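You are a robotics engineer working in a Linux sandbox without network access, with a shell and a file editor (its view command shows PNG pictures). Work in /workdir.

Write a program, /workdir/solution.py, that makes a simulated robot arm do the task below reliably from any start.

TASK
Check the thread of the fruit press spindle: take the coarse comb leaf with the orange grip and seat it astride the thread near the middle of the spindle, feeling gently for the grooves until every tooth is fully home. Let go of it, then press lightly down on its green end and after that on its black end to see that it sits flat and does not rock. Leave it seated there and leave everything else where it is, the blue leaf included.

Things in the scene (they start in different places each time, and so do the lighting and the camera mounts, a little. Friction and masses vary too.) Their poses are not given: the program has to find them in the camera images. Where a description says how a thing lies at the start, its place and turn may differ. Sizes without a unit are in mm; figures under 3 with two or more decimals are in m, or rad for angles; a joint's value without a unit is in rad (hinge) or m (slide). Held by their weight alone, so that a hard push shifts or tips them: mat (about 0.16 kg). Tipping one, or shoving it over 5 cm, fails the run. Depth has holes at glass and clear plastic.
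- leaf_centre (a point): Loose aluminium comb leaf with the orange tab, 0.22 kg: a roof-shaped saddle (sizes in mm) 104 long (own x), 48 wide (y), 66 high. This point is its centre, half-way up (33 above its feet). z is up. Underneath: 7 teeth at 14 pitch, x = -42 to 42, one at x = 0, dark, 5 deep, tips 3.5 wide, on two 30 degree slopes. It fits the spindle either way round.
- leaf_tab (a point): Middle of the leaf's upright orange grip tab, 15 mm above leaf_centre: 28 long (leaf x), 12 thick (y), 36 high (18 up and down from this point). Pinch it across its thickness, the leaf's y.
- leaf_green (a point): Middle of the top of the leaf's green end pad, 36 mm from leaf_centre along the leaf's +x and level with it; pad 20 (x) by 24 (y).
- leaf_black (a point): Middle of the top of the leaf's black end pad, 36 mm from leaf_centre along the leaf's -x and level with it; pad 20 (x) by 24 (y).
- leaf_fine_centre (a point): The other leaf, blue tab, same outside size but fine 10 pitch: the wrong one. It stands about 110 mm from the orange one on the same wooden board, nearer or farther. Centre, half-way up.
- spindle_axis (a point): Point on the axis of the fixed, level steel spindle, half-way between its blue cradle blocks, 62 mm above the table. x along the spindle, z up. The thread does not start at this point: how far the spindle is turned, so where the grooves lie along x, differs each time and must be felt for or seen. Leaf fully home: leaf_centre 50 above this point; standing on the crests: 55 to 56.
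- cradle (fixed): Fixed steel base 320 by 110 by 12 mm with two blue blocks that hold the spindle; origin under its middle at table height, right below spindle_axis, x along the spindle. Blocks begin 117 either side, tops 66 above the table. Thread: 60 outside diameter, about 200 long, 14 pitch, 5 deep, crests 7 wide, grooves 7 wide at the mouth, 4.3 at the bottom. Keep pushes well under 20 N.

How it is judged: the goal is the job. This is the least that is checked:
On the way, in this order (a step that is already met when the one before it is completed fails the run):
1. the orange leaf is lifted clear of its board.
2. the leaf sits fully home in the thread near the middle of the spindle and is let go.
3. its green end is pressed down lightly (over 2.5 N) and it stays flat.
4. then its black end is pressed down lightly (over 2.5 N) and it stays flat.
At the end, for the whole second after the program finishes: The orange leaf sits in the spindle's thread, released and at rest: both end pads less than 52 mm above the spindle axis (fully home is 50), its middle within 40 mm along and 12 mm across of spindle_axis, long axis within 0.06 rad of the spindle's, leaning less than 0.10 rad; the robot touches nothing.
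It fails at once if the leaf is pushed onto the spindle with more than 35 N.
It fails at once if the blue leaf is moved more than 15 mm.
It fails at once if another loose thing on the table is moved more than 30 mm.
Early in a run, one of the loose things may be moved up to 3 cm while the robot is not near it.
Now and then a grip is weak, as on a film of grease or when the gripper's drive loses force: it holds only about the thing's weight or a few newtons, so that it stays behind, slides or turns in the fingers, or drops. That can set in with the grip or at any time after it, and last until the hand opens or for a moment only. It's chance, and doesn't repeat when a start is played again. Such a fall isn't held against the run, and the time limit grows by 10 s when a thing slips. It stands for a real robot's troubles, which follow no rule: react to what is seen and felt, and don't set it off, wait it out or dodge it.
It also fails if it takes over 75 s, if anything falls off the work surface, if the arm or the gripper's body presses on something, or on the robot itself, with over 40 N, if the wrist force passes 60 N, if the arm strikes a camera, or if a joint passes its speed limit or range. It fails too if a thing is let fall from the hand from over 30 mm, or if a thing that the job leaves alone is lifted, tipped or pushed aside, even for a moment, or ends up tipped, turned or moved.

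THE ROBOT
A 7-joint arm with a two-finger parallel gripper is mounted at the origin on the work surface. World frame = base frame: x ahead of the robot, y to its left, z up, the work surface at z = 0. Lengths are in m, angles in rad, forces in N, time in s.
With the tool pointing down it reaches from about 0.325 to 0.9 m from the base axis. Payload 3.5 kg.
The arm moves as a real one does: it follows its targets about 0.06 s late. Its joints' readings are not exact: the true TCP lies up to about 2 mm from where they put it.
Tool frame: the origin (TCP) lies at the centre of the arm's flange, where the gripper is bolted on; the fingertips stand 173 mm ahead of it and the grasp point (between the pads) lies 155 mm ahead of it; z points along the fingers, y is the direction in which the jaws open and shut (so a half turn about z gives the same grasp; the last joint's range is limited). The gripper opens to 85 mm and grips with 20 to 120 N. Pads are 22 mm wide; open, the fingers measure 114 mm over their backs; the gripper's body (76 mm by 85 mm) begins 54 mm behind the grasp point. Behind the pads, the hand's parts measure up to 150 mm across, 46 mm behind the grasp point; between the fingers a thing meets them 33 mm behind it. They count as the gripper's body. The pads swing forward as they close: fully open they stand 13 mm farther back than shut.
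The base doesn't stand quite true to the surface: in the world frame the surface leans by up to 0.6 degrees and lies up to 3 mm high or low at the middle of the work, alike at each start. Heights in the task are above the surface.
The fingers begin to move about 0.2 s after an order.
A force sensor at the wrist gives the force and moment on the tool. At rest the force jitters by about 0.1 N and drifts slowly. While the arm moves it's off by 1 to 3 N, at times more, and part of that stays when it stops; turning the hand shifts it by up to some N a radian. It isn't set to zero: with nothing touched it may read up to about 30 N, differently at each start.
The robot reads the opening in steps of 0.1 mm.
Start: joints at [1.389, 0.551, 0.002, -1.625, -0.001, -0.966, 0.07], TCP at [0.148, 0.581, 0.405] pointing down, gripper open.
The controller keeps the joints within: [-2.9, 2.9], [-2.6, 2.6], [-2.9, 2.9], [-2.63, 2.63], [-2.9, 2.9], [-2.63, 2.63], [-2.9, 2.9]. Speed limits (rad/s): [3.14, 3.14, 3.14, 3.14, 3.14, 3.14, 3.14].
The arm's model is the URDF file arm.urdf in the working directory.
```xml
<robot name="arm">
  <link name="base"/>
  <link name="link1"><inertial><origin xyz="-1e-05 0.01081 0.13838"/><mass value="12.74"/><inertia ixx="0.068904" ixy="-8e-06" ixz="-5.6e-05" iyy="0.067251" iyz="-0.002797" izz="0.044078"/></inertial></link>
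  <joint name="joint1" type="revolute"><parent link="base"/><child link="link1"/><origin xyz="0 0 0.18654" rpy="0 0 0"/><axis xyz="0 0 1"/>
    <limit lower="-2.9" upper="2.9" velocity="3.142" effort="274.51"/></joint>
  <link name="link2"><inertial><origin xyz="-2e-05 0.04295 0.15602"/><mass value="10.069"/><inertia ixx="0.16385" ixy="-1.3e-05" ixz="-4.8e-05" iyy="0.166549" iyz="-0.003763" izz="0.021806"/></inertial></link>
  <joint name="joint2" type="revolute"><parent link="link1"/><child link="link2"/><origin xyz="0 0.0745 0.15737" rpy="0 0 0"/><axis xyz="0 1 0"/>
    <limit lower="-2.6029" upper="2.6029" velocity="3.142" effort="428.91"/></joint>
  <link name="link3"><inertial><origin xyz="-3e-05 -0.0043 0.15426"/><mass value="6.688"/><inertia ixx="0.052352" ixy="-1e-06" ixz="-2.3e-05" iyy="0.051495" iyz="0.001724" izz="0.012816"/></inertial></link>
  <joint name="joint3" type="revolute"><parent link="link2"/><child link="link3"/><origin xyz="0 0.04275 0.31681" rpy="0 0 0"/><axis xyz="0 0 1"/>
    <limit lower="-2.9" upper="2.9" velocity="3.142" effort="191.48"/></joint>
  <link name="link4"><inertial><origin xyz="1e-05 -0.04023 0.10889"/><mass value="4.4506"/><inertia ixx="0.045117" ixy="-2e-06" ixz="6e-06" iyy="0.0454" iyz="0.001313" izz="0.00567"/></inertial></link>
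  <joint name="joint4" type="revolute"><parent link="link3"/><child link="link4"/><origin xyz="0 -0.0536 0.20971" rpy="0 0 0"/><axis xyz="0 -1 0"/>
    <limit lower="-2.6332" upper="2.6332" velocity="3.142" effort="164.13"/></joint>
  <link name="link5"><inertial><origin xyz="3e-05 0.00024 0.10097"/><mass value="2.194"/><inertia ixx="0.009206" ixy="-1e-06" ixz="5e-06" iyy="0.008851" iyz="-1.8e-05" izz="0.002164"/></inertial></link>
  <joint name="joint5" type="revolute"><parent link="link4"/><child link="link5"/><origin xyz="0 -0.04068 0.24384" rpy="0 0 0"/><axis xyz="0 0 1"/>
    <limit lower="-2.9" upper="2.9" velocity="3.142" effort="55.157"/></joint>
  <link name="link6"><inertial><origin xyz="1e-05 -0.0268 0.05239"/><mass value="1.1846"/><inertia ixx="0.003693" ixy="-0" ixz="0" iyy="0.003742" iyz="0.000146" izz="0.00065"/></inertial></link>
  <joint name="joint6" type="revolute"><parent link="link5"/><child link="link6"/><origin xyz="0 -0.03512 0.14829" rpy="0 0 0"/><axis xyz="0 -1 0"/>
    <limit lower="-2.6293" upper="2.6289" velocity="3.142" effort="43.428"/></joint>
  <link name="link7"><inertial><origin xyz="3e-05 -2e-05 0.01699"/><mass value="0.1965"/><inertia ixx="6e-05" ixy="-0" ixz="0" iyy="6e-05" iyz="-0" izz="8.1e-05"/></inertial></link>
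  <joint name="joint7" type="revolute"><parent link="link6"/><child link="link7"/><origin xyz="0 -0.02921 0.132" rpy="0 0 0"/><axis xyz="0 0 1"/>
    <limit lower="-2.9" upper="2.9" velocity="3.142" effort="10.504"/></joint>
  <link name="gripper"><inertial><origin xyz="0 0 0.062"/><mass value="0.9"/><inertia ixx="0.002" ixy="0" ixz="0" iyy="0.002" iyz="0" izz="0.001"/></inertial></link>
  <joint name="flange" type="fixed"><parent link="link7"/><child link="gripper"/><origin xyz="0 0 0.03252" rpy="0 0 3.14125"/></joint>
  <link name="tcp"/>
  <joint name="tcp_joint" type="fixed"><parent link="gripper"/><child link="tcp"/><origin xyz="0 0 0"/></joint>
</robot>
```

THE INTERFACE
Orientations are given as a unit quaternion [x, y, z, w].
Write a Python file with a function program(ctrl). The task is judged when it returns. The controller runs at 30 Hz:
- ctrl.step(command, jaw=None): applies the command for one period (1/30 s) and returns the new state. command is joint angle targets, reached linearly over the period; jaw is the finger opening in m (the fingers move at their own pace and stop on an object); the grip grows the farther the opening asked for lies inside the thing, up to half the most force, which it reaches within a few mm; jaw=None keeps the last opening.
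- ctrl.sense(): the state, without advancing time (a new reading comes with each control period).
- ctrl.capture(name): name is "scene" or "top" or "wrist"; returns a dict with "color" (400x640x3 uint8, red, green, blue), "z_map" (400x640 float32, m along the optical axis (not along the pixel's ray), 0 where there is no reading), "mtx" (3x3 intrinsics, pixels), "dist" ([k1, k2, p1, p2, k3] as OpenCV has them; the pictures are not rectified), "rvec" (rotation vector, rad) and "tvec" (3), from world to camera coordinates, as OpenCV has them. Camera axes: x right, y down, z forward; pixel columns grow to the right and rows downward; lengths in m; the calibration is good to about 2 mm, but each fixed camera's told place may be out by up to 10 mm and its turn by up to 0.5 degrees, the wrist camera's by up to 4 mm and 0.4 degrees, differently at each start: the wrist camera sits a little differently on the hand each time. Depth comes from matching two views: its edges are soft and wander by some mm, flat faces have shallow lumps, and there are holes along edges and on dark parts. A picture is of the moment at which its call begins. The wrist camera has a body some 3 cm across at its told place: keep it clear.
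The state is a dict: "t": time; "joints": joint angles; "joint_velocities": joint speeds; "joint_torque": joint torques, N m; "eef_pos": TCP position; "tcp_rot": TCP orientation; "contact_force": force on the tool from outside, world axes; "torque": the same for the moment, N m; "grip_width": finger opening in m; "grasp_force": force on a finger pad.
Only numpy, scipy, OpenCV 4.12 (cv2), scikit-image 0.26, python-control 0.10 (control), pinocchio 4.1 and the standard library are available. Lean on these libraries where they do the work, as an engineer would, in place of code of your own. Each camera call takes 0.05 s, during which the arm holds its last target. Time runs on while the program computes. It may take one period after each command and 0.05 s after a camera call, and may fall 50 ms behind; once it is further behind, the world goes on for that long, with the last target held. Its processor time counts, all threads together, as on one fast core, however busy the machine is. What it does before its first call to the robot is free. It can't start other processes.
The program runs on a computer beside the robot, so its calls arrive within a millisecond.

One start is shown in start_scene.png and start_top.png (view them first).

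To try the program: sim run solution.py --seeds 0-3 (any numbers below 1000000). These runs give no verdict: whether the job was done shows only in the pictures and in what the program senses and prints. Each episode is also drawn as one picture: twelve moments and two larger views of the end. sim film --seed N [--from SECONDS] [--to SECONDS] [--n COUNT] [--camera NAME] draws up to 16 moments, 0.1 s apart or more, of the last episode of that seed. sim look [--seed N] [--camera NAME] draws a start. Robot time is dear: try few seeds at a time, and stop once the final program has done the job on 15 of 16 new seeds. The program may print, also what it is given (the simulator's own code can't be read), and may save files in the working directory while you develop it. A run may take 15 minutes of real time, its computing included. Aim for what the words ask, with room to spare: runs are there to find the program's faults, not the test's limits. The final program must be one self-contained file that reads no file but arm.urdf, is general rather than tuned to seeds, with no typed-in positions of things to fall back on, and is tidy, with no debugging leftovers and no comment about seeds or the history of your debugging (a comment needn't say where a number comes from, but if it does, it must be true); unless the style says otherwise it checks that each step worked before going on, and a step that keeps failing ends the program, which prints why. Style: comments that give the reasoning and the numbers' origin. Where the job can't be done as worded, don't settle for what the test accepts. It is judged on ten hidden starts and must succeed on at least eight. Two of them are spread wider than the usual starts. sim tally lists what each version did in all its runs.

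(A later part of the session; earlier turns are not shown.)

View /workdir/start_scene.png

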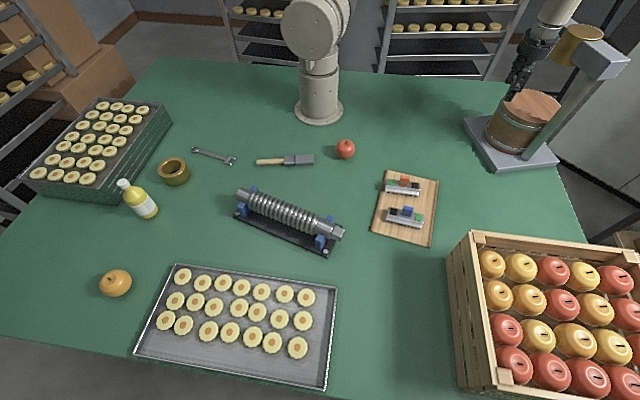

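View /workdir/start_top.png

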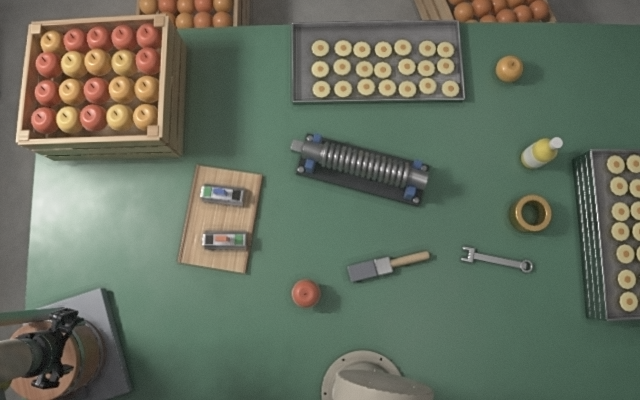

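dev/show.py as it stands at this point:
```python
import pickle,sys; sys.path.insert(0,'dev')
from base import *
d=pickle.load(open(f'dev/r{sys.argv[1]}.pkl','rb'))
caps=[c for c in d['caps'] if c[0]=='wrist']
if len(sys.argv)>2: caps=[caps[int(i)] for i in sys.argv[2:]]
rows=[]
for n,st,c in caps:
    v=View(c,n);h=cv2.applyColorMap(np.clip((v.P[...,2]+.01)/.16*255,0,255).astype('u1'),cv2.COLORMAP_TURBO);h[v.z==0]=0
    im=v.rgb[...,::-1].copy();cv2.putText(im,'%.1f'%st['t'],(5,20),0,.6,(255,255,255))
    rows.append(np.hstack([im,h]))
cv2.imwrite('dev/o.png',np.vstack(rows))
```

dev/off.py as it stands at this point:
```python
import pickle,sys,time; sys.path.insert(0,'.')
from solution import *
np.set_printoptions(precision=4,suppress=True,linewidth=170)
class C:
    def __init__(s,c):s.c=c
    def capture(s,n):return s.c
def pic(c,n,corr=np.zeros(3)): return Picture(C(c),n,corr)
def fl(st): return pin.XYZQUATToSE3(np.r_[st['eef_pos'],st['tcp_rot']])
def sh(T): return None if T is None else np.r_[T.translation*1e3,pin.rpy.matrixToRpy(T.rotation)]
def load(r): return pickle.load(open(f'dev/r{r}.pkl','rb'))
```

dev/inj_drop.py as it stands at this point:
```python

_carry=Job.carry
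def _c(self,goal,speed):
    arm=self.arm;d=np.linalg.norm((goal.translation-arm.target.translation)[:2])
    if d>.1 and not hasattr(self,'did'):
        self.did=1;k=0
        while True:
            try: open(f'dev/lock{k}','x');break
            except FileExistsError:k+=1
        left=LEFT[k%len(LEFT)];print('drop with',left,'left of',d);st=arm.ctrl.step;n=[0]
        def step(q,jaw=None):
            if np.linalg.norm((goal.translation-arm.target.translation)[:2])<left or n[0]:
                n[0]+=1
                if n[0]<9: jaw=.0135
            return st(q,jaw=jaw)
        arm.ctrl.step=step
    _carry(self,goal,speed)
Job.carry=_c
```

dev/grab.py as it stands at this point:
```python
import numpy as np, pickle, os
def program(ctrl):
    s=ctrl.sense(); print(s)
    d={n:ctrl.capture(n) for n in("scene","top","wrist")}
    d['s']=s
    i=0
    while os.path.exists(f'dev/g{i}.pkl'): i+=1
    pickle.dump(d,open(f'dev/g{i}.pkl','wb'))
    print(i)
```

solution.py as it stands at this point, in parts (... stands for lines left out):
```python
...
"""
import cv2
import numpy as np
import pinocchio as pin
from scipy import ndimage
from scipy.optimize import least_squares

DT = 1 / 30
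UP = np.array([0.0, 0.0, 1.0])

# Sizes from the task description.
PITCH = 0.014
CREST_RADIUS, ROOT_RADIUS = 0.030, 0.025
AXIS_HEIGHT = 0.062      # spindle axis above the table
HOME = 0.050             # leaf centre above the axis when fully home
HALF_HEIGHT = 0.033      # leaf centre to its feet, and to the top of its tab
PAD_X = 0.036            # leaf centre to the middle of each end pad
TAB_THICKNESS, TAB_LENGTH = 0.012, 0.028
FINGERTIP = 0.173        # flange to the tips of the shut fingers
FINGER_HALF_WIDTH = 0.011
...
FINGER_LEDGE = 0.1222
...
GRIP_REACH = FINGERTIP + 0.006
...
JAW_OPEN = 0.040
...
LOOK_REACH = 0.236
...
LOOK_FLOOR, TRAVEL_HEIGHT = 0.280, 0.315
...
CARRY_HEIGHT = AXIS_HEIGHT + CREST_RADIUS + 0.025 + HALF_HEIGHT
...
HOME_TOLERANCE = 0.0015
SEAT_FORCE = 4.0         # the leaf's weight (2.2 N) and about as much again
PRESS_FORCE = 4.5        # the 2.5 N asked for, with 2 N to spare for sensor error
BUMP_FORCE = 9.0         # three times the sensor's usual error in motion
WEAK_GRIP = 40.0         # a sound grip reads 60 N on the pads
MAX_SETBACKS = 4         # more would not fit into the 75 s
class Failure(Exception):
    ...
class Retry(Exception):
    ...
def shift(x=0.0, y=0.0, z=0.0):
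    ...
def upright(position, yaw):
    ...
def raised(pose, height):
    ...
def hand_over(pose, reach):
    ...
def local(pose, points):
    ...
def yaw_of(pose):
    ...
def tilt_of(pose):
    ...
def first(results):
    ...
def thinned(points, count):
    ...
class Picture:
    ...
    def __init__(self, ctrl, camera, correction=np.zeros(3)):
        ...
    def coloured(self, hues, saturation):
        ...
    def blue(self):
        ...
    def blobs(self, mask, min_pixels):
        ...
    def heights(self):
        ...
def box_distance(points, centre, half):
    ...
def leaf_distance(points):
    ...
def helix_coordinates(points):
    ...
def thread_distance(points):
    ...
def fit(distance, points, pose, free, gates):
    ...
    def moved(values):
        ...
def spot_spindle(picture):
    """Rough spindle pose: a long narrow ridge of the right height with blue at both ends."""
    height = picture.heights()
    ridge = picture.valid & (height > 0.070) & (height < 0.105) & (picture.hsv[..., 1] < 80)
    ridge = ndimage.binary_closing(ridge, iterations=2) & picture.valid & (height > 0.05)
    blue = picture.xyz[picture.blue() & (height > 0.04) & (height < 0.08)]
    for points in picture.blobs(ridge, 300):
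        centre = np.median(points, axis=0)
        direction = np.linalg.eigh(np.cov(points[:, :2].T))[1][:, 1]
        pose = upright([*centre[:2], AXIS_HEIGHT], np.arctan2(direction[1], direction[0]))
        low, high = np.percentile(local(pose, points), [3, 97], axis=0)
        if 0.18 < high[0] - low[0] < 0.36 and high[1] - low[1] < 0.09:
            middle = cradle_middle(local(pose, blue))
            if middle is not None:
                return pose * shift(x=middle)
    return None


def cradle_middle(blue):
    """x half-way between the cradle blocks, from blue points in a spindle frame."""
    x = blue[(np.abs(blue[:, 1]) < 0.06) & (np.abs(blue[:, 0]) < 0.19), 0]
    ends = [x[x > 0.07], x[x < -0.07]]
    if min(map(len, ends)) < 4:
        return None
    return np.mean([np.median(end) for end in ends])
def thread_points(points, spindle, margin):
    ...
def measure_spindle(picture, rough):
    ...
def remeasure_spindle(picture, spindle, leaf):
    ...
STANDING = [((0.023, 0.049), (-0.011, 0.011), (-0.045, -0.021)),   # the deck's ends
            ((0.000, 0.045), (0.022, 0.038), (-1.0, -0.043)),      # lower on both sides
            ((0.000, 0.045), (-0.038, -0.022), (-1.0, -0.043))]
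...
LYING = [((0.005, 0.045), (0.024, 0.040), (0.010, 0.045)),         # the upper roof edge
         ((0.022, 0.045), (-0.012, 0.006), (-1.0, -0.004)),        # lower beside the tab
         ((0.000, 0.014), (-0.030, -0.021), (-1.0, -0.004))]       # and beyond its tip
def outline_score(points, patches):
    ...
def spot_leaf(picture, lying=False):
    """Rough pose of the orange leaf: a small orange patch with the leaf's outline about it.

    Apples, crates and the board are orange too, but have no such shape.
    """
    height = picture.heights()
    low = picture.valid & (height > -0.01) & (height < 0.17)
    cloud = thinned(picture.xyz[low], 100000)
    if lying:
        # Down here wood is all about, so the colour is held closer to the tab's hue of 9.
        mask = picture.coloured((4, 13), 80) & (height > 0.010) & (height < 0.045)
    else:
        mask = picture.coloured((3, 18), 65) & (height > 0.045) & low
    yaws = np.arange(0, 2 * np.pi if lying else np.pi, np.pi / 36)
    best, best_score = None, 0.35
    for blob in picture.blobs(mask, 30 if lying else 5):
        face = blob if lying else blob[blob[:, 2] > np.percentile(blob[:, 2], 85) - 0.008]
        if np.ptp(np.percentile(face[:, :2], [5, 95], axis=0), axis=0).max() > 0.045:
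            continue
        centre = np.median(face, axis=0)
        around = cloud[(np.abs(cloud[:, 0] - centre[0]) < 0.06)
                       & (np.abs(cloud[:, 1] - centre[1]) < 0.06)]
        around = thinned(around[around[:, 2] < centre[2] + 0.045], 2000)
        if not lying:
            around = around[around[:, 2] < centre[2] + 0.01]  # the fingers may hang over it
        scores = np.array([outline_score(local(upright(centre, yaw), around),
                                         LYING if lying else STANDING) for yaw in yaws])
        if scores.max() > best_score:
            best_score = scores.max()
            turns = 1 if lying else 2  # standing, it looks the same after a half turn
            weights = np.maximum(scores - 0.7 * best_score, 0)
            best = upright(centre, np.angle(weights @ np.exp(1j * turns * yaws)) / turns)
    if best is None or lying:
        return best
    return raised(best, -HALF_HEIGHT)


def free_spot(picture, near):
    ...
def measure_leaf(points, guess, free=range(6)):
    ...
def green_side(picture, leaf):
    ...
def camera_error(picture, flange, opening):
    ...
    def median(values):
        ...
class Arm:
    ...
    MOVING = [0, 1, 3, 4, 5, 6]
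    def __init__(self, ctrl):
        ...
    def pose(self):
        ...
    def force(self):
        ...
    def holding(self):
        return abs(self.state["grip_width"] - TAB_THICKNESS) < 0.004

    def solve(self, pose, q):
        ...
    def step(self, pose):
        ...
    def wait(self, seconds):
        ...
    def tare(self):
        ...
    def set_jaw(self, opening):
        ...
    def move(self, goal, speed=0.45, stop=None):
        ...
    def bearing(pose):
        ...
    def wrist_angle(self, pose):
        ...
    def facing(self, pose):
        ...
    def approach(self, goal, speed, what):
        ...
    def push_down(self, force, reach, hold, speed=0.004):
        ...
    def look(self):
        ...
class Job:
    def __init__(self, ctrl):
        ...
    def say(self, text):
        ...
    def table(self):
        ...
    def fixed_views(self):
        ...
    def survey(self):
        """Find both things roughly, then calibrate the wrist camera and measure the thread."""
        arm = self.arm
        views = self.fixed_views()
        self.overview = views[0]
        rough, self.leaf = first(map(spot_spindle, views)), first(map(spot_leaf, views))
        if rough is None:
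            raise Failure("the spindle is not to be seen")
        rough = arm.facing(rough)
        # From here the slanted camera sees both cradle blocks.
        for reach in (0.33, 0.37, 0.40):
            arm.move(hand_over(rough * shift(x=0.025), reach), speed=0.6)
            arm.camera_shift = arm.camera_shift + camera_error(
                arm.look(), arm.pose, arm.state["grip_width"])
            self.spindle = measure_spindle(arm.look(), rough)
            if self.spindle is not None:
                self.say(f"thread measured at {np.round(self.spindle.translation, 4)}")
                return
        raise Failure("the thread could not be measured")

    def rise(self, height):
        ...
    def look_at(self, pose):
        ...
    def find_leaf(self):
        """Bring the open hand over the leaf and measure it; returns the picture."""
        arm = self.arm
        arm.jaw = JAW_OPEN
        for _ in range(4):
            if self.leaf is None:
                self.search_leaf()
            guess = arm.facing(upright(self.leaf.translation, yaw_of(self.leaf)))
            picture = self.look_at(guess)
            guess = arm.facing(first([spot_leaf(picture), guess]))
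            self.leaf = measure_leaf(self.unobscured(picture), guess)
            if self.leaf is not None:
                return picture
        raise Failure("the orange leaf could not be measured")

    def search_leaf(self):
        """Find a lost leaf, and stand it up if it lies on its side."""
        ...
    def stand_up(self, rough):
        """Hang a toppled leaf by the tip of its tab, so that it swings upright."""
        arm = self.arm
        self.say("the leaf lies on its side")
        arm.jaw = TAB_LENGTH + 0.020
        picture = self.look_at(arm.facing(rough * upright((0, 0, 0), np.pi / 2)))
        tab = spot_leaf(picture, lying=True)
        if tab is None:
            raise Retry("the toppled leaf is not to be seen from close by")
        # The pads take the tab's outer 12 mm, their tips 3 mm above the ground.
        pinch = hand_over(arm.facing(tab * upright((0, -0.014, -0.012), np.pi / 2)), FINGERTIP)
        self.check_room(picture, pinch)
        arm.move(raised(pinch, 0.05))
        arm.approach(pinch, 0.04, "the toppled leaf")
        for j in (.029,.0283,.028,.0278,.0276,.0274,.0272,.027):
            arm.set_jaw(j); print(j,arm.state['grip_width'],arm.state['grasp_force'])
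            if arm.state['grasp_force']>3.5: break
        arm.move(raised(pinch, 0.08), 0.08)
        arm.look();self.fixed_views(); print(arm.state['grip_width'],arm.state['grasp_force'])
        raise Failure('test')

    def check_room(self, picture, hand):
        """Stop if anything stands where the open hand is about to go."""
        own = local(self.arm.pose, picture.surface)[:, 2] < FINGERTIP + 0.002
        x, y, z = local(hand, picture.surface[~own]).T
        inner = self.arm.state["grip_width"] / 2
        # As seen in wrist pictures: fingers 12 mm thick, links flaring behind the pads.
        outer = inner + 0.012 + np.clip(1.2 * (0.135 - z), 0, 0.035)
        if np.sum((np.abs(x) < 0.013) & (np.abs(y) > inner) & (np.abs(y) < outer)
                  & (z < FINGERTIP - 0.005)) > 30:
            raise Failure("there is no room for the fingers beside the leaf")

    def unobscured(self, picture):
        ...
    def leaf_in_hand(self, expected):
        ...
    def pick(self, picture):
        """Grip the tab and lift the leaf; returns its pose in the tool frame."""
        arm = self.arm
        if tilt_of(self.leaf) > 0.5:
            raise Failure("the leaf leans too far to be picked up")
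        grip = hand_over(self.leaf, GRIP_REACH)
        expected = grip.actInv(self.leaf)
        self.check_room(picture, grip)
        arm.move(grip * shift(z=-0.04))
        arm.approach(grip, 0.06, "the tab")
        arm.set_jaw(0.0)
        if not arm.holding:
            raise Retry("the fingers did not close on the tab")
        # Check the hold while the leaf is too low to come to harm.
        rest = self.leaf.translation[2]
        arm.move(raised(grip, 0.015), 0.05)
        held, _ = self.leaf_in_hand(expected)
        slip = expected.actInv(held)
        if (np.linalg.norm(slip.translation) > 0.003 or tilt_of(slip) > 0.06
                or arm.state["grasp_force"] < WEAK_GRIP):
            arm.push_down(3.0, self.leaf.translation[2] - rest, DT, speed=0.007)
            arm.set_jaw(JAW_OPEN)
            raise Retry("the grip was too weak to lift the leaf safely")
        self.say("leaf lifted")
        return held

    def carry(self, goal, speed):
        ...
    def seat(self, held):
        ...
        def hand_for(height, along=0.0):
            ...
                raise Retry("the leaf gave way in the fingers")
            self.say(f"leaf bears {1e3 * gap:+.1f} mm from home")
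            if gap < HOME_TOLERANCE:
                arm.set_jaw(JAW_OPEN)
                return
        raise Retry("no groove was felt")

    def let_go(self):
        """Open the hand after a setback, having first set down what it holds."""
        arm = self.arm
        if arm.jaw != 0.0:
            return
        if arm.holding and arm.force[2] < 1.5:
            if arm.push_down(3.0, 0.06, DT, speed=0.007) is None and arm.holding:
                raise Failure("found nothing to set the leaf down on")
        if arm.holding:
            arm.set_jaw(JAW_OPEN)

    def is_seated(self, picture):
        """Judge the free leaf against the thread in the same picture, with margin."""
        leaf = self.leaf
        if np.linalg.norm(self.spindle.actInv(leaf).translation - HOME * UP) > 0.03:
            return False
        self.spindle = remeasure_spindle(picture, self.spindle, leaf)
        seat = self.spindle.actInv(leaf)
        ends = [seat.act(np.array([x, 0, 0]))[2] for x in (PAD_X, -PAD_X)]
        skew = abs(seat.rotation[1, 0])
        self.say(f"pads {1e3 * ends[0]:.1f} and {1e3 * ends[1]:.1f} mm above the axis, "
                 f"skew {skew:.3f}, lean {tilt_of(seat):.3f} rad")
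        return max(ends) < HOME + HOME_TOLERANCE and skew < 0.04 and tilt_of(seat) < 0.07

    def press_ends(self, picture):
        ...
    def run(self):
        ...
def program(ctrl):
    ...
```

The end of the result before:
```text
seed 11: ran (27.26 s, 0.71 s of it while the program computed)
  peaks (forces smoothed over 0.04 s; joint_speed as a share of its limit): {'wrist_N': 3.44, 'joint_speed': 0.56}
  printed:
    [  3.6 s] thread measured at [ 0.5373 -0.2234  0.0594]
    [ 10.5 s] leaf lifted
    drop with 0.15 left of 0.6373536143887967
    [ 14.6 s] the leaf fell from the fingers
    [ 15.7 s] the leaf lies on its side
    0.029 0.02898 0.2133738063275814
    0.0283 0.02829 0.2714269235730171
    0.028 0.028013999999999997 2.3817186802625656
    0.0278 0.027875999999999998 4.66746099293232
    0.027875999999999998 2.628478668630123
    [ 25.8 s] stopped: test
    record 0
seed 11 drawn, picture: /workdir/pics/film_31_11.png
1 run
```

```bash
cd /workdir; python3 - <<'E'
import cv2,numpy as np,pickle
c=pickle.load(open(f'dev/r0.pkl','rb'))['caps']
w=[x[2]['color'] for x in c if x[0]=='wrist'][-2:];s=[x for x in c if x[0]=='scene'][-1][2]['color']
cv2.imwrite('dev/o.png',np.vstack([np.hstack(w),cv2.resize(s[110:250,150:374],(1280,800),interpolation=cv2.INTER_CUBIC)])[...,::-1])
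E
```

View /workdir/dev/o.png

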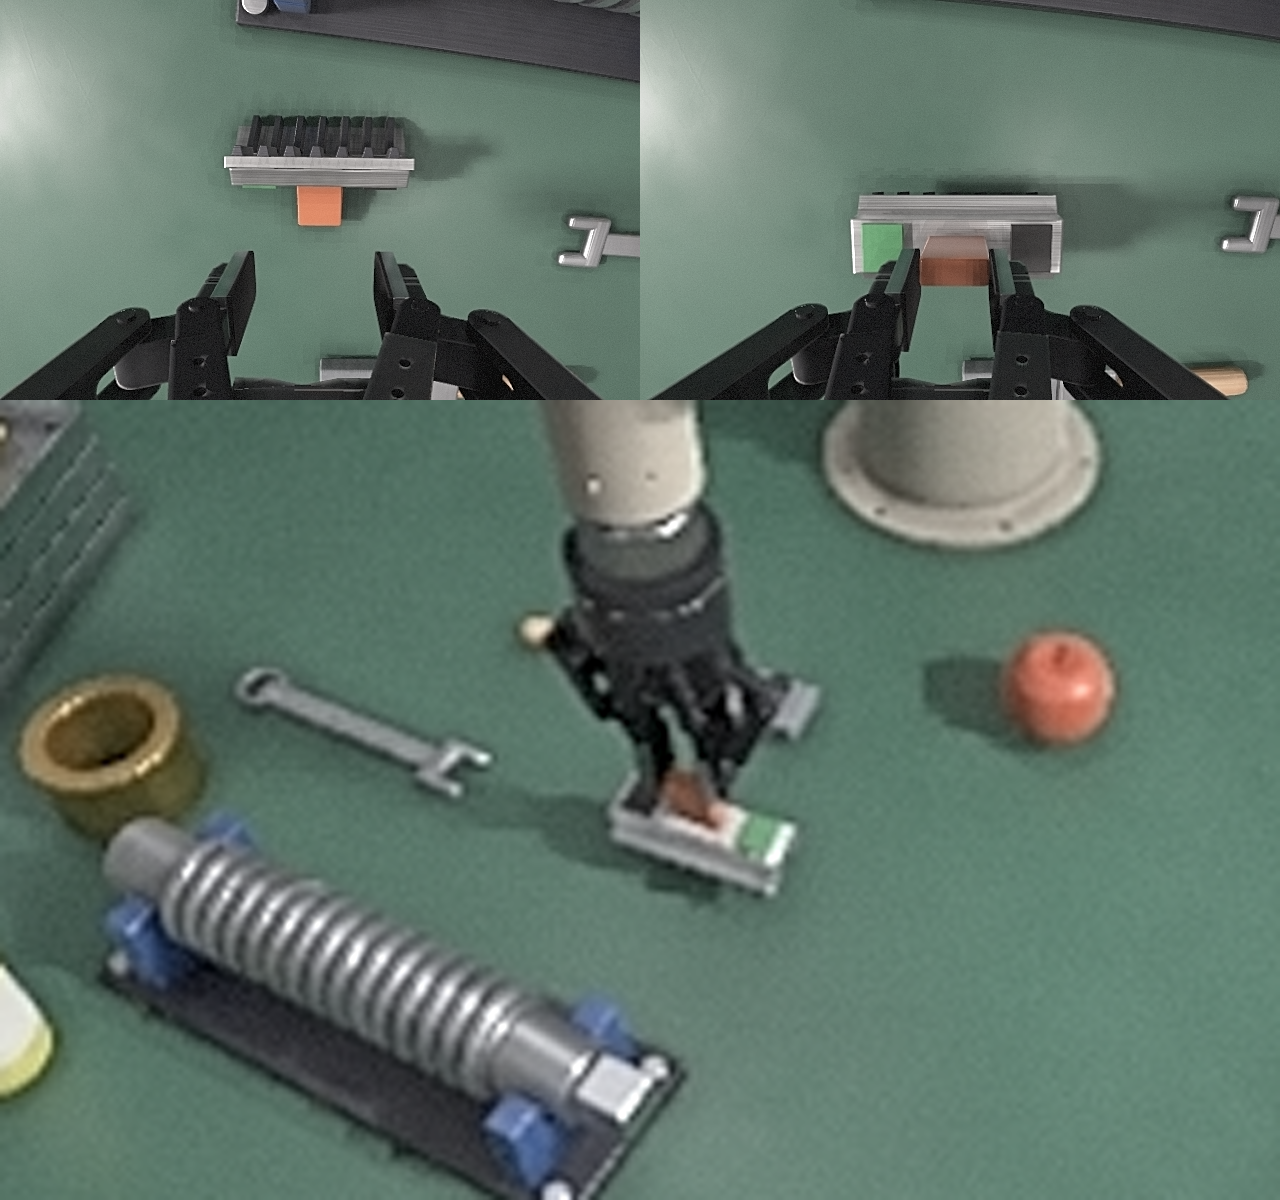

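```bash
cd /workdir; python3 - <<'E'
exec(open('dev/ed.py').read())
between("        for j in (.029","    def check_room",'''        # The grip was measured to grow by 11 N/mm; this gives about 4.5 N, which
        # bears the leaf's weight but lets it pivot.
        arm.set_jaw(TAB_LENGTH - 0.0002)
        arm.move(raised(pinch, 0.08), 0.08)
        arm.set_jaw(0.0)
        if not arm.holding:
            raise Retry("the toppled leaf slid from the pinch")

        # It hangs up to 70 mm below the fingertips.
        place = np.r_[free_spot(self.overview, pinch.translation)[:2], self.table]
        over_place = hand_over(upright(place, yaw_of(pinch)), FINGERTIP + 0.075)
        high = CARRY_HEIGHT - HALF_HEIGHT
        self.carry(raised(arm.target, high - 0.01), 0.3)
        self.carry(raised(over_place, high), 0.3)
        self.carry(over_place, 0.3)
        self.let_go()
        self.leaf = upright(place + HALF_HEIGHT * UP, yaw_of(pinch) + np.pi / 2)

''')
rep("""        return abs(self.state["grip_width"] - TAB_THICKNESS) < 0.004
""","""        \"\"\"Told to shut, but kept apart by the tab's thickness or more.\"\"\"
        return self.jaw == 0.0 and self.state["grip_width"] > TAB_THICKNESS - 0.004
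""")
rep("""        if not arm.holding:
            raise Retry("the fingers did not""","""        if abs(arm.state["grip_width"] - TAB_THICKNESS) > 0.003:
            raise Retry("the fingers did not""")
between("    def let_go(","    def is_seated",'''    def let_go(self):
        """If the hand holds the leaf, set it down and only then open."""
        arm = self.arm
        if arm.holding and arm.force[2] < 3.0:
            if arm.push_down(3.0, 0.06, DT, speed=0.007) is None and arm.holding:
                raise Failure("found nothing to set the leaf down on")
        if arm.holding:
            arm.set_jaw(JAW_OPEN)

''')
save()
E
mv dev/r0.pkl dev/old/h0.pkl; rm -f dev/lock*; (cat solution.py; echo "LEFT=[.15,.22,.11,.19]"; cat dev/inj_drop.py dev/wrap.py) > dev/run.py; sim run dev/run.py --seeds 11-14 | grep -v -e levels -e 'thread meas'
```

```text
seed 11: ran (56.65 s, 1.08 s of it while the program computed)
  peaks (forces smoothed over 0.04 s; joint_speed as a share of its limit): {'wrist_N': 6.39, 'joint_speed': 0.51}
  printed:
    [ 10.5 s] leaf lifted
    drop with 0.19 left of 0.6371948451867435
    [ 14.5 s] the leaf fell from the fingers
    [ 15.5 s] the leaf lies on its side
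    [ 34.9 s] leaf lifted
    [ 42.5 s] leaf bears -0.0 mm from home
    [ 44.3 s] pads 50.0 and 49.9 mm above the axis, skew 0.001, lean 0.001 rad
    [ 49.1 s] green end pressed with 5.9 N, gave 0.07 mm
    [ 54.0 s] black end pressed with 6.1 N, gave 0.09 mm
    [ 55.1 s] pads 50.1 and 50.0 mm above the axis, skew 0.000, lean 0.005 rad
    [ 55.1 s] done: the leaf sits flat in the thread
    record 2
seed 12: ran (54.14 s, 0.91 s of it while the program computed)
  peaks (forces smoothed over 0.04 s; joint_speed as a share of its limit): {'wrist_N': 6.05, 'joint_speed': 0.5}
  printed:
    [  9.0 s] leaf lifted
    drop with 0.15 left of 0.44653418648654225
    [ 12.2 s] the leaf fell from the fingers
    [ 13.2 s] the leaf lies on its side
    [ 32.5 s] leaf lifted
    [ 40.1 s] leaf bears -0.2 mm from home
    [ 41.9 s] pads 49.9 and 49.9 mm above the axis, skew 0.002, lean 0.007 rad
    [ 46.7 s] green end pressed with 5.5 N, gave 0.06 mm
    [ 51.5 s] black end pressed with 5.3 N, gave 0.06 mm
    [ 52.6 s] pads 49.9 and 49.9 mm above the axis, skew 0.008, lean 0.004 rad
    [ 52.6 s] done: the leaf sits flat in the thread
    record 1
seed 13: ran (16.73 s, 0.8 s of it while the program computed)
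  peaks (forces smoothed over 0.04 s; joint_speed as a share of its limit): {'wrist_N': 3.84, 'joint_speed': 0.46}
  printed:
    [  9.1 s] leaf lifted
    drop with 0.22 left of 0.40086725626391173
    [ 11.9 s] the leaf fell from the fingers
    [ 12.9 s] the leaf lies on its side
    [ 15.3 s] stopped: there is no room for the fingers beside the leaf
    record 0
seed 14: ran (58.09 s, 1.23 s of it while the program computed)
  peaks (forces smoothed over 0.04 s; joint_speed as a share of its limit): {'wrist_N': 5.73, 'joint_speed': 0.65}
  printed:
    [ 10.0 s] leaf lifted
    drop with 0.11 left of 0.5561632821341371
    [ 13.9 s] the leaf fell from the fingers
    [ 15.0 s] the leaf lies on its side
    [ 36.1 s] leaf lifted
    [ 44.0 s] leaf bears -0.1 mm from home
    [ 45.8 s] pads 50.0 and 50.0 mm above the axis, skew 0.009, lean 0.003 rad
    [ 50.7 s] green end pressed with 5.3 N, gave 0.07 mm
    [ 55.5 s] black end pressed with 5.5 N, gave 0.07 mm
    [ 56.6 s] pads 49.9 and 49.9 mm above the axis, skew 0.005, lean 0.009 rad
    [ 56.6 s] done: the leaf sits flat in the thread
    record 3
seed 11 drawn, picture: /workdir/pics/film_35_11.png
seed 12 drawn, picture: /workdir/pics/film_35_12.png
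seed 13 drawn, picture: /workdir/pics/film_35_13.png
seed 14 drawn, picture: /workdir/pics/film_35_14.png
4 run
```

```bash
cd /workdir; python3 dev/show.py 0 -2 -1; mkdir dev/b5; mv dev/r?.pkl dev/b5
```

View /workdir/dev/o.png

View /workdir/pics/film_35_14.png

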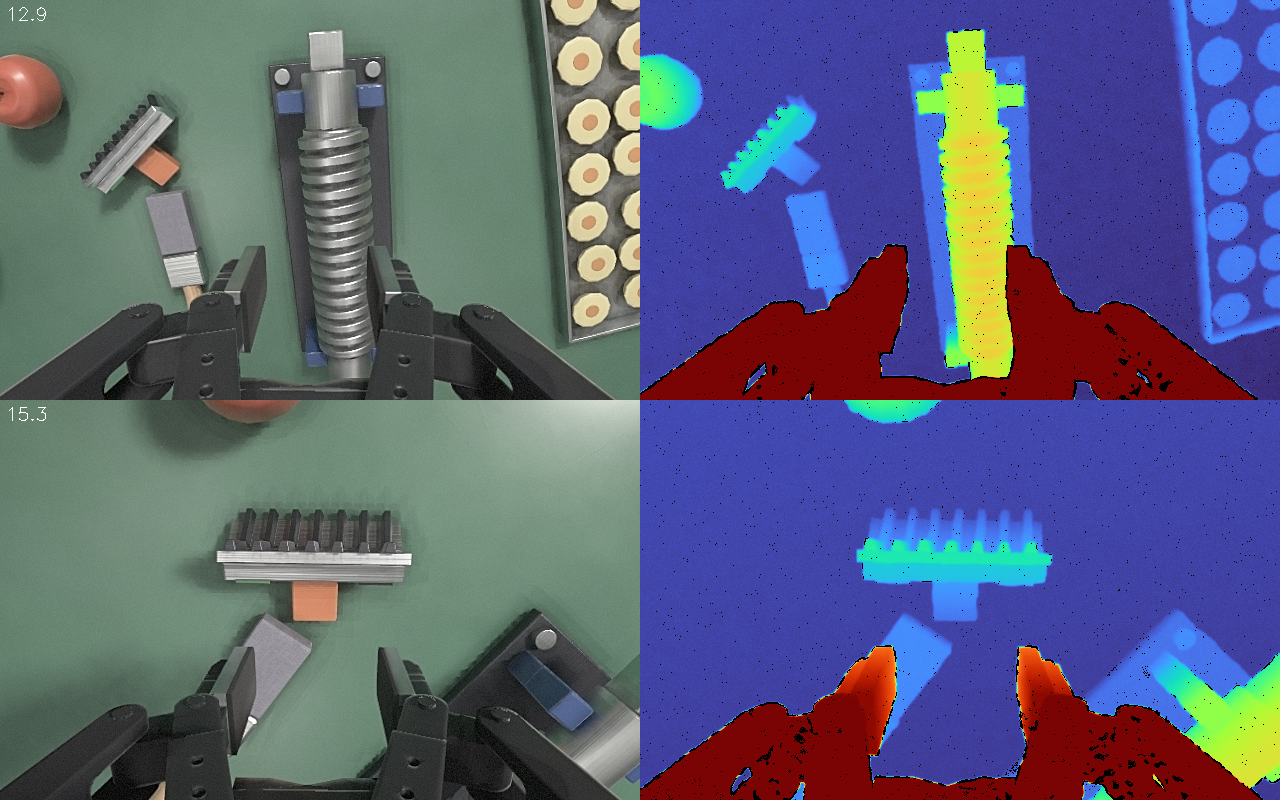

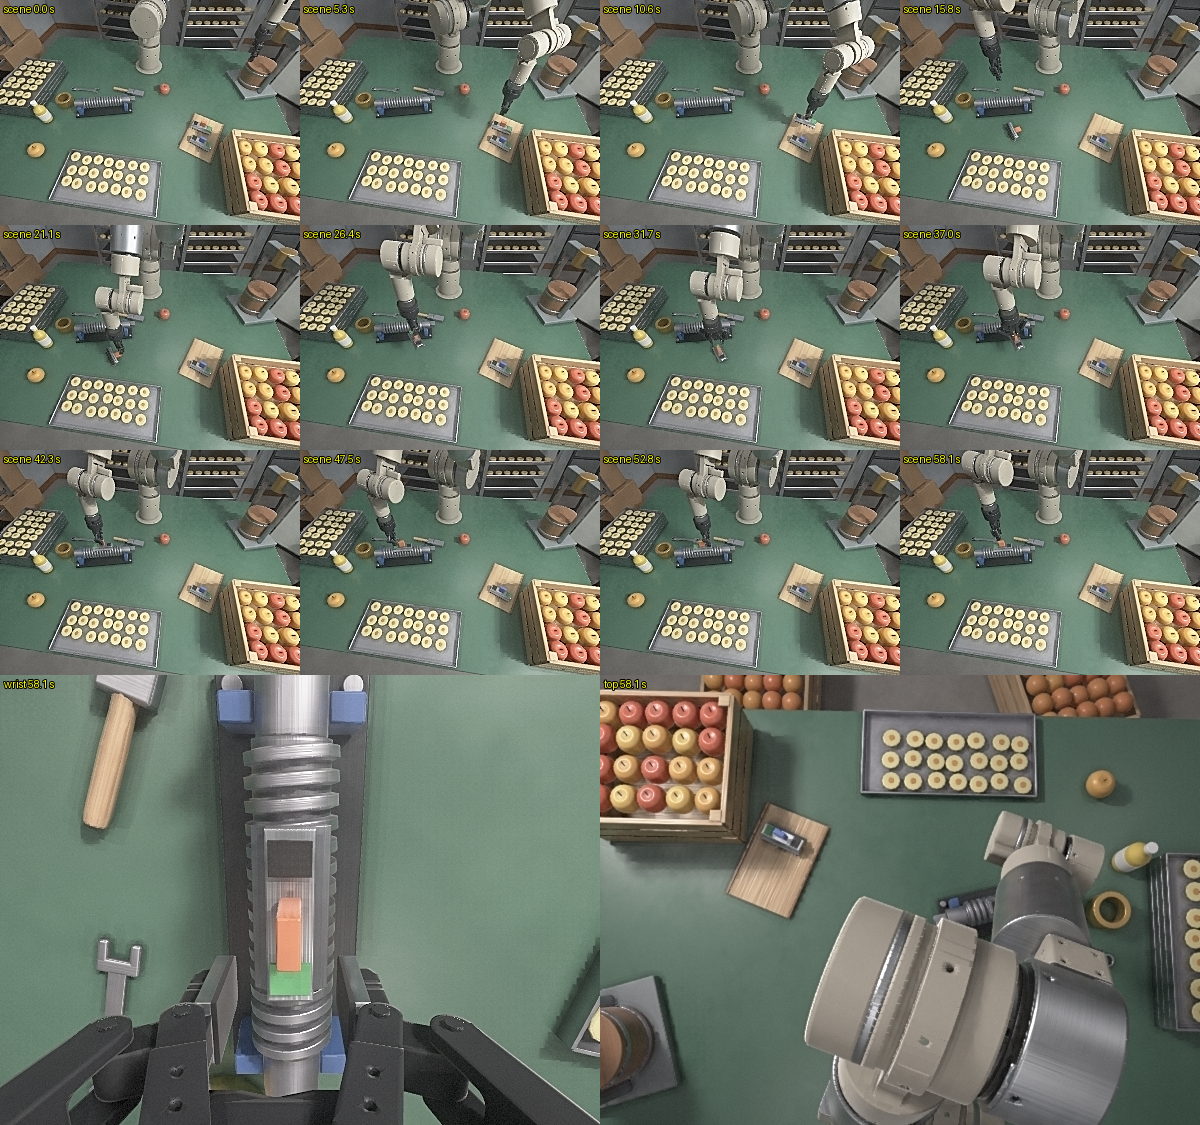

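```bash
cd /workdir; python3 - <<'E'
exec(open('dev/ed.py').read())
rep("""            picture = self.look_at(guess)
            guess = arm.facing(first([spot_leaf(picture), guess]))
            self.leaf = measure_leaf(self.unobscured(picture), guess)
            if self.leaf is not None:
                return picture
""","""            picture = self.look_at(guess)
            seen = arm.facing(first([spot_leaf(picture), guess]))
            if abs(guess.actInv(seen).translation[1]) > 0.015:
                self.leaf = seen  # it has been moved, and a finger hides part of it
                continue
            self.leaf = measure_leaf(self.unobscured(picture), seen)
            if self.leaf is not None:
                return picture
""")
rep("for _ in range(4):\n            if self.leaf is None","for _ in range(5):\n            if self.leaf is None")
rep("HOME * UP) > 0.03:\n            return False","HOME * UP) > 1.5 * PITCH:\n            return False  # the middle groove and its two neighbours count as the middle")
save()
E
cat > dev/inj_aim.py <<'E'

_re=remeasure_spindle;_seat=Job.seat
def _s(self,held):
    global remeasure_spindle
    k=0
    while True:
        try: open(f'dev/lock{k}','x');break
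        except FileExistsError:k+=1
    e=ERR[k%len(ERR)];print('aim error',e);true=self.spindle
    remeasure_spindle=lambda p,s,l:_re(p,true,l)*shift(*e)
    try:_seat(self,held)
    finally: remeasure_spindle=_re;self.spindle=true
Job.seat=_s
E
rm -f dev/lock*; (cat solution.py; echo "ERR=[(.007,0),(.0013,.0015),(.0035,0)]"; cat dev/inj_aim.py dev/wrap.py) > dev/run.py; sim run dev/run.py --seeds 18-20 | grep -v -e levels -e 'thread meas' -e drawn;  mkdir dev/b6; mv dev/r?.pkl dev/b6
cat > dev/grab.py <<'E'
import numpy as np, pickle
def program(ctrl):
    d={n:ctrl.capture(n) for n in("scene","top","wrist")};d['s']=ctrl.sense();i=0
    while True:
        try: f=open(f'dev/g{i}.pkl','xb');break
        except FileExistsError:i+=1
    pickle.dump(d,f);f.close();print(i)
E
sim run dev/grab.py --seeds 100-135 | tail -1
cat > dev/t6.py <<'E'
import sys,glob; sys.path.insert(0,'dev')
from off import *
f=lambda T:'None' if T is None else '%4.0f %4.0f %5.2f'%(*sh(T)[:2],yaw_of(T)%np.pi)
for i in range(len(glob.glob('dev/g*.pkl'))):
  d=pickle.load(open(f'dev/g{i}.pkl','rb'));P=[pic(d[n],n) for n in('top','scene')]
  print(i,'S',*[f(spot_spindle(p)) for p in P],'L',*[f(spot_leaf(p)) for p in P],[spot_leaf(p,True) is None for p in P],np.round(camera_error(pic(d['wrist'],'wrist'),fl(d['s']),.0854)*1e3,1),sep=' | ')
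E
python3 dev/t6.py
```

```text
seed 18: ran (32.24 s, 0.64 s of it while the program computed)
  peaks (forces smoothed over 0.04 s; joint_speed as a share of its limit): {'wrist_N': 6.11, 'joint_speed': 0.45}
  printed:
    [  9.1 s] leaf lifted
    aim error (0.0013, 0.0015)
    [ 18.0 s] leaf bears +0.3 mm from home
    [ 19.8 s] pads 49.8 and 50.0 mm above the axis, skew 0.002, lean 0.033 rad
    [ 24.8 s] green end pressed with 5.5 N, gave 0.06 mm
    [ 29.6 s] black end pressed with 5.8 N, gave 0.08 mm
    [ 30.7 s] pads 49.9 and 49.9 mm above the axis, skew 0.003, lean 0.039 rad
    [ 30.7 s] done: the leaf sits flat in the thread
    record 0
seed 19: ran (38.56 s, 0.69 s of it while the program computed)
  peaks (forces smoothed over 0.04 s; joint_speed as a share of its limit): {'wrist_N': 5.82, 'joint_speed': 0.44}
  printed:
    [  8.8 s] leaf lifted
    aim error (0.007, 0)
    [ 15.9 s] leaf bears +5.3 mm from home
    [ 18.0 s] leaf bears +5.2 mm from home
    [ 20.0 s] leaf bears +5.3 mm from home
    [ 24.3 s] leaf bears -0.2 mm from home
    [ 26.1 s] pads 49.8 and 49.8 mm above the axis, skew 0.002, lean 0.018 rad
    [ 31.0 s] green end pressed with 5.6 N, gave 0.06 mm
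    [ 35.9 s] black end pressed with 5.4 N, gave 0.06 mm
    [ 37.0 s] pads 49.9 and 49.8 mm above the axis, skew 0.003, lean 0.018 rad
    [ 37.0 s] done: the leaf sits flat in the thread
    record 2
seed 20: ran (37.32 s, 0.58 s of it while the program computed)
  peaks (forces smoothed over 0.04 s; joint_speed as a share of its limit): {'wrist_N': 5.74, 'joint_speed': 0.6}
  printed:
    [  9.8 s] leaf lifted
    aim error (0.0035, 0)
    [ 17.9 s] leaf bears +5.5 mm from home
    [ 19.9 s] leaf bears +5.5 mm from home
    [ 23.2 s] leaf bears -0.0 mm from home
    [ 25.1 s] pads 50.0 and 50.1 mm above the axis, skew 0.001, lean 0.007 rad
    [ 30.0 s] green end pressed with 6.0 N, gave 0.08 mm
    [ 34.7 s] black end pressed with 5.2 N, gave 0.06 mm
    [ 35.8 s] pads 49.9 and 50.1 mm above the axis, skew 0.001, lean 0.018 rad
    [ 35.8 s] done: the leaf sits flat in the thread
    record 1
3 run
36 run
0 | S |  459 -162  1.62 |  472 -153  1.64 | L |  487  194  0.54 |  490  199  0.51 | [False, True] | [ 0.9 -0.1  1.3]
1 | S |  484 -212  1.29 |  485 -208  1.29 | L |  438  322  1.34 | None | [False, False] | [ 4.3 -0.5 -1.1]
2 | S |  429   24  1.87 |  448   11  1.89 | L |  488  332  2.03 |  503  324  2.13 | [False, False] | [2.8 2.7 0.3]
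3 | S |  470  -55  1.22 |  471  -59  1.23 | L |  457  402  1.30 |  447  404  1.22 | [False, False] | [ 3.7 -1.2  0.3]
4 | S |  568 -112  1.63 |  586 -107  1.64 | L |  442  308  2.61 |  450  313  2.59 | [False, False] | [ 2.8 -0.3  0.8]
5 | S |  586 -214  1.82 |  594 -237  1.83 | L |  478  199  0.11 |  476  173  0.17 | [True, False] | [ 3.1 -1.6 -1.2]
6 | S |  554 -105  1.24 |  570  -90  1.25 | L |  471  301  0.71 |  479  320  0.63 | [False, False] | [ 3.8  0.4 -0.3]
7 | S |  512   12  1.42 |  512    5  1.44 | L |  487  282  3.03 |  478  274  3.00 | [False, False] | [-0.   0.7 -4.5]
8 | S |  446  -92  1.31 |  466  -95  1.31 | L |  523  252  0.99 |  538  252  1.03 | [False, True] | [3.3 1.2 0.1]
9 | S |  580  -33  1.58 |  579  -47  1.58 | L |  536  276  1.99 |  523  264  2.07 | [False, False] | [ 0.5 -3.3 -0. ]
10 | S |  466 -137  1.72 |  486 -131  1.74 | L |  493  292  1.68 | None | [False, False] | [ 1.2 -1.  -1.9]
11 | S |  591 -238  1.55 |  605 -233  1.55 | L |  427  219  0.99 | None | [False, False] | [ 0.6 -0.5  1.2]
12 | S |  572   -7  1.57 |  601   -6  1.57 | L |  461  297  1.77 |  479  300  1.75 | [False, False] | [ 3.5 -0.1  1.4]
13 | S |  596  -33  1.45 |  613   -9  1.46 | L |  438  273  1.58 |  442  300  1.56 | [False, False] | [ 0.4 -3.4 -0.3]
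14 | S |  457   -6  1.46 |  459    0  1.47 | L |  419  410  0.51 | None | [False, False] | [ 4.2  0.5 -2.9]
15 | S |  424 -107  1.67 |  429  -93  1.69 | L |  465  322  1.72 |  458  339  1.84 | [False, False] | [ 2.3 -0.7  0.2]
16 | S |  464  -91  1.24 |  484 -105  1.24 | L |  492  344  2.59 |  503  329  2.57 | [False, False] | [ 0.8 -2.2 -0. ]
17 | S |  499 -122  1.71 |  520 -101  1.72 | L |  443  235  1.54 |  454  256  1.53 | [False, False] | [ 2.6  0.1 -2.7]
18 | S |  483 -266  1.64 |  485 -266  1.66 | L |  409  364  0.17 |  399  362  0.12 | [False, True] | [-2.1 -0.1 -0.9]
19 | S |  427 -201  1.79 |  450 -212  1.80 | L |  447  358  2.21 |  459  344  2.27 | [False, False] | [-0.1  0.1 -5.1]
20 | S |  542  -47  1.89 |  558  -51  1.89 | L |  497  295  2.73 |  502  290  2.73 | [False, True] | [-1.8  2.2 -1.6]
21 | S |  462  -99  1.46 |  471 -108  1.48 | L |  429  264  1.73 |  425  258  1.75 | [False, True] | [ 0.  -0.1 -4.7]
22 | S |  523 -103  1.36 |  531 -109  1.38 | L |  395  258  1.11 | None | [False, False] | [ 1.   1.4 -2.5]
23 | S |  519   24  1.32 |  528    6  1.32 | L |  332  352  1.29 | None | [False, False] | [ 5.1 -0.9  1.4]
24 | S |  513 -219  1.68 |  525 -210  1.68 | L |  481  292  1.34 |  869  691  1.58 | [False, False] | [ 0.7  1.9 -1.8]
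25 | S |  579 -248  1.63 |  598 -231  1.63 | L |  461  155  1.72 |  469  173  1.69 | [False, False] | [-1.1 -2.4  0.7]
26 | S |  585  -95  1.36 |  607  -88  1.37 | L |  559  319  0.18 |  571  327  0.14 | [False, False] | [ 2.7 -0.7 -3. ]
27 | S |  535 -170  1.36 |  539 -176  1.35 | L |  421  225  1.02 |  419  220  1.04 | [False, False] | [1.9 0.5 1. ]
28 | S |  611  -40  1.74 |  612  -23  1.75 | L |  610  320  0.85 |  597  336  0.81 | [False, False] | [ 3.8 -0.3 -1.8]
29 | S |  564  -83  1.35 |  579  -88  1.35 | L |  440  292  1.72 | None | [False, False] | [ 1.  -1.5 -0.3]
30 | S |  516 -137  1.86 |  519 -140  1.86 | L |  433  221  0.95 |  424  215  0.95 | [False, False] | [ 2.5  1.  -2.2]
31 | S |  448  -43  1.90 |  461  -27  1.91 | L |  422  270  1.83 | None | [False, False] | [ 2.   1.6 -0.8]
32 | S |  482  -74  1.51 |  490  -65  1.50 | L |  580  359  2.15 |  583  361  2.15 | [False, True] | [-1.5 -2.2 -0.8]
33 | S |  428 -190  1.85 |  442 -197  1.86 | L |  614  287  1.59 |  627  279  1.60 | [False, False] | [ 2.9  1.7 -2.3]
34 | S |  413  -93  1.33 |  435  -87  1.33 | L |  390  315  1.04 | None | [False, False] | [-0.1  1.5 -1.9]
35 | S |  534 -252  1.51 |  539 -254  1.51 | L |  467  124  1.73 | None | [False, False] | [ 3.3 -3.2 -1.3]
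36 | S |  557 -178  1.62 |  574 -177  1.63 | L |  476  389  0.10 |  482  389  0.03 | [False, False] | [-1.2  0.1  0.6]
37 | S |  478 -165  1.83 |  480 -162  1.84 | L |  389  301  3.03 |  382  305  3.08 | [False, True] | [ 0.9 -1.5  0.6]
38 | S |  460 -178  1.75 |  468 -165  1.76 | L |  495  320  1.17 |  497  332  1.17 | [False, False] | [-0.6  2.8 -2.7]
39 | S |  507 -109  1.91 |  527  -93  1.92 | L |  340  334  2.90 |  355  345  2.98 | [False, False] | [ 2.2  1.2 -4.3]
```

```bash
cd /workdir; python3 - <<'E'
exec(open('dev/ed.py').read())
between("    height = picture.heights()\n    low =","        scores = np.array",'''    height = picture.heights()
    low = picture.valid & (height > -0.01) & (height < 0.17)
    cloud = thinned(np.c_[picture.xyz[low], height[low]], 100000)
    if lying:
        # Down here wood is all about, so the colour is held closer to the tab's hue of 9.
        mask = picture.coloured((4, 13), 80) & (height > 0.010) & (height < 0.045)
    else:
        mask = picture.coloured((3, 18), 65) & (height > 0.045) & low
    yaws = np.arange(0, 2 * np.pi if lying else np.pi, np.pi / 36)
    best, best_score = None, 0.35
    for blob in picture.blobs(mask, 30 if lying else 5):
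        face = blob if lying else blob[blob[:, 2] > np.percentile(blob[:, 2], 85) - 0.008]
        if np.ptp(np.percentile(face[:, :2], [5, 95], axis=0), axis=0).max() > 0.045:
            continue
        centre = np.median(face, axis=0)
        around = thinned(cloud[(np.abs(cloud[:, 0] - centre[0]) < 0.06)
                               & (np.abs(cloud[:, 1] - centre[1]) < 0.06)], 2000)
        ground = np.sum(around[:, 3] < 0.016)/max(1,len(around))
        if np.sum(around[:, 3] < 0.016) <= 0.0 * len(around):
            continue  # no ground about it: this is in a crate or on a tray stack
        # Anything higher than the leaf itself is the fingers hanging over it.
        around = around[around[:, 2] < centre[2] + (0.045 if lying else 0.01), :3]
''')
rep("        if scores.max() > best_score:","        if scores.max()>.35: LOG.append((lying,np.round(centre,2),round(scores.max(),2),round(ground,2)))\n        if scores.max() > best_score:")
rep("DT = 1 / 30","DT = 1 / 30;LOG=[]")
save()
E
cat > dev/t7.py <<'E'
import sys,glob; sys.path.insert(0,'dev')
from off import *
import collections
res=collections.defaultdict(list)
def go(c,n):
    p=pic(c,n);LOG.clear();spot_leaf(p);spot_leaf(p,True)
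    for l,c,s,g in LOG: res[(n,l,bool(c[1]>.43 and c[0]>.55))].append((s,g,c))
for f in glob.glob('dev/g*.pkl'):
  d=pickle.load(open(f,'rb'))
  for n in('top','scene'):go(d[n],n)
for f in glob.glob('dev/b[3456]/r*.pkl'):
  for n,st,c in pickle.load(open(f,'rb'))['caps']:
    if st['t']>1 and st['grip_width']>.03: go(c,n)
for k,v in sorted(res.items()):
  a=np.array([x[:2] for x in v]);print(k,len(v),'score',np.percentile(a[:,0],[0,10,50,100]),'ground',np.percentile(a[:,1],[0,10,50,90,100]))
  if k[1] and not k[2]: print([(float(s),float(g),c.tolist()) for s,g,c in v][:24])
E
python3 dev/t7.py
```

```text
('scene', False, False) 30 score [0.38  0.429 0.625 0.86 ] ground [0.52  0.578 0.63  0.67  0.68 ]
('scene', False, True) 1 score [0.67 0.67 0.67 0.67] ground [0.01 0.01 0.01 0.01 0.01]
('scene', True, False) 9 score [0.39 0.51 0.78 0.93] ground [0.59  0.59  0.71  0.744 0.76 ]
[(0.93, 0.63, [0.4, 0.12, 0.01]), (0.78, 0.68, [0.33, 0.04, 0.01]), (0.7, 0.76, [0.58, -0.08, 0.01]), (0.39, 0.59, [0.7, -0.23, 0.02]), (0.54, 0.59, [0.69, -0.23, 0.02]), (0.78, 0.74, [0.44, -0.06, 0.02]), (0.82, 0.73, [0.44, -0.06, 0.02]), (0.92, 0.71, [0.38, 0.19, 0.01]), (0.93, 0.71, [0.38, 0.19, 0.01])]
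('scene', True, True) 83 score [0.36 0.4  0.56 0.75] ground [0.   0.   0.01 0.03 0.12]
('top', False, False) 40 score [0.61  0.819 0.94  0.96 ] ground [0.63 0.65 0.67 0.69 0.71]
('top', False, True) 1 score [0.54 0.54 0.54 0.54] ground [0.08 0.08 0.08 0.08 0.08]
('top', True, False) 29 score [0.35  0.368 0.41  0.95 ] ground [0.61  0.704 0.73  0.752 0.76 ]
[(0.41, 0.73, [0.21, 0.13, 0.04]), (0.37, 0.73, [0.2, 0.18, 0.04]), (0.44, 0.72, [0.24, 0.14, 0.04]), (0.46, 0.68, [0.56, 0.29, 0.02]), (0.4, 0.72, [0.27, 0.09, 0.03]), (0.41, 0.73, [0.22, 0.13, 0.04]), (0.47, 0.71, [0.24, 0.08, 0.04]), (0.39, 0.74, [0.27, 0.13, 0.04]), (0.38, 0.73, [0.24, 0.14, 0.03]), (0.39, 0.73, [0.25, 0.19, 0.04]), (0.44, 0.73, [0.28, 0.16, 0.04]), (0.41, 0.72, [0.24, 0.14, 0.03]), (0.41, 0.74, [0.27, 0.13, 0.04]), (0.38, 0.72, [0.23, 0.16, 0.04]), (0.42, 0.72, [0.26, 0.14, 0.03]), (0.42, 0.73, [0.25, 0.14, 0.03]), (0.42, 0.72, [0.27, 0.15, 0.04]), (0.37, 0.74, [0.22, 0.16, 0.04]), (0.43, 0.73, [0.2, 0.14, 0.04]), (0.37, 0.73, [0.24, 0.13, 0.04]), (0.36, 0.73, [0.2, 0.18, 0.04]), (0.38, 0.74, [0.28, 0.12, 0.03]), (0.35, 0.75, [0.28, 0.12, 0.04]), (0.82, 0.76, [0.57, -0.08, 0.02])]
('top', True, True) 112 score [0.36  0.38  0.475 0.75 ] ground [0.   0.   0.01 0.02 0.03]
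('wrist', False, False) 55 score [0.74  0.854 0.92  0.98 ] ground [0.3   0.3   0.32  0.382 0.67 ]
('wrist', True, False) 10 score [0.42  0.465 0.605 0.99 ] ground [0.38  0.416 0.68  0.758 0.83 ]
[(0.42, 0.75, [0.41, -0.12, 0.01]), (0.47, 0.42, [0.4, -0.12, 0.01]), (0.99, 0.71, [0.4, 0.12, 0.02]), (0.48, 0.43, [0.4, 0.12, 0.02]), (0.98, 0.65, [0.33, 0.03, 0.02]), (0.53, 0.38, [0.33, 0.03, 0.02]), (0.98, 0.73, [0.57, -0.09, 0.01]), (0.58, 0.43, [0.57, -0.09, 0.01]), (0.71, 0.83, [0.25, 0.15, 0.04]), (0.63, 0.72, [0.44, -0.05, 0.01])]
```

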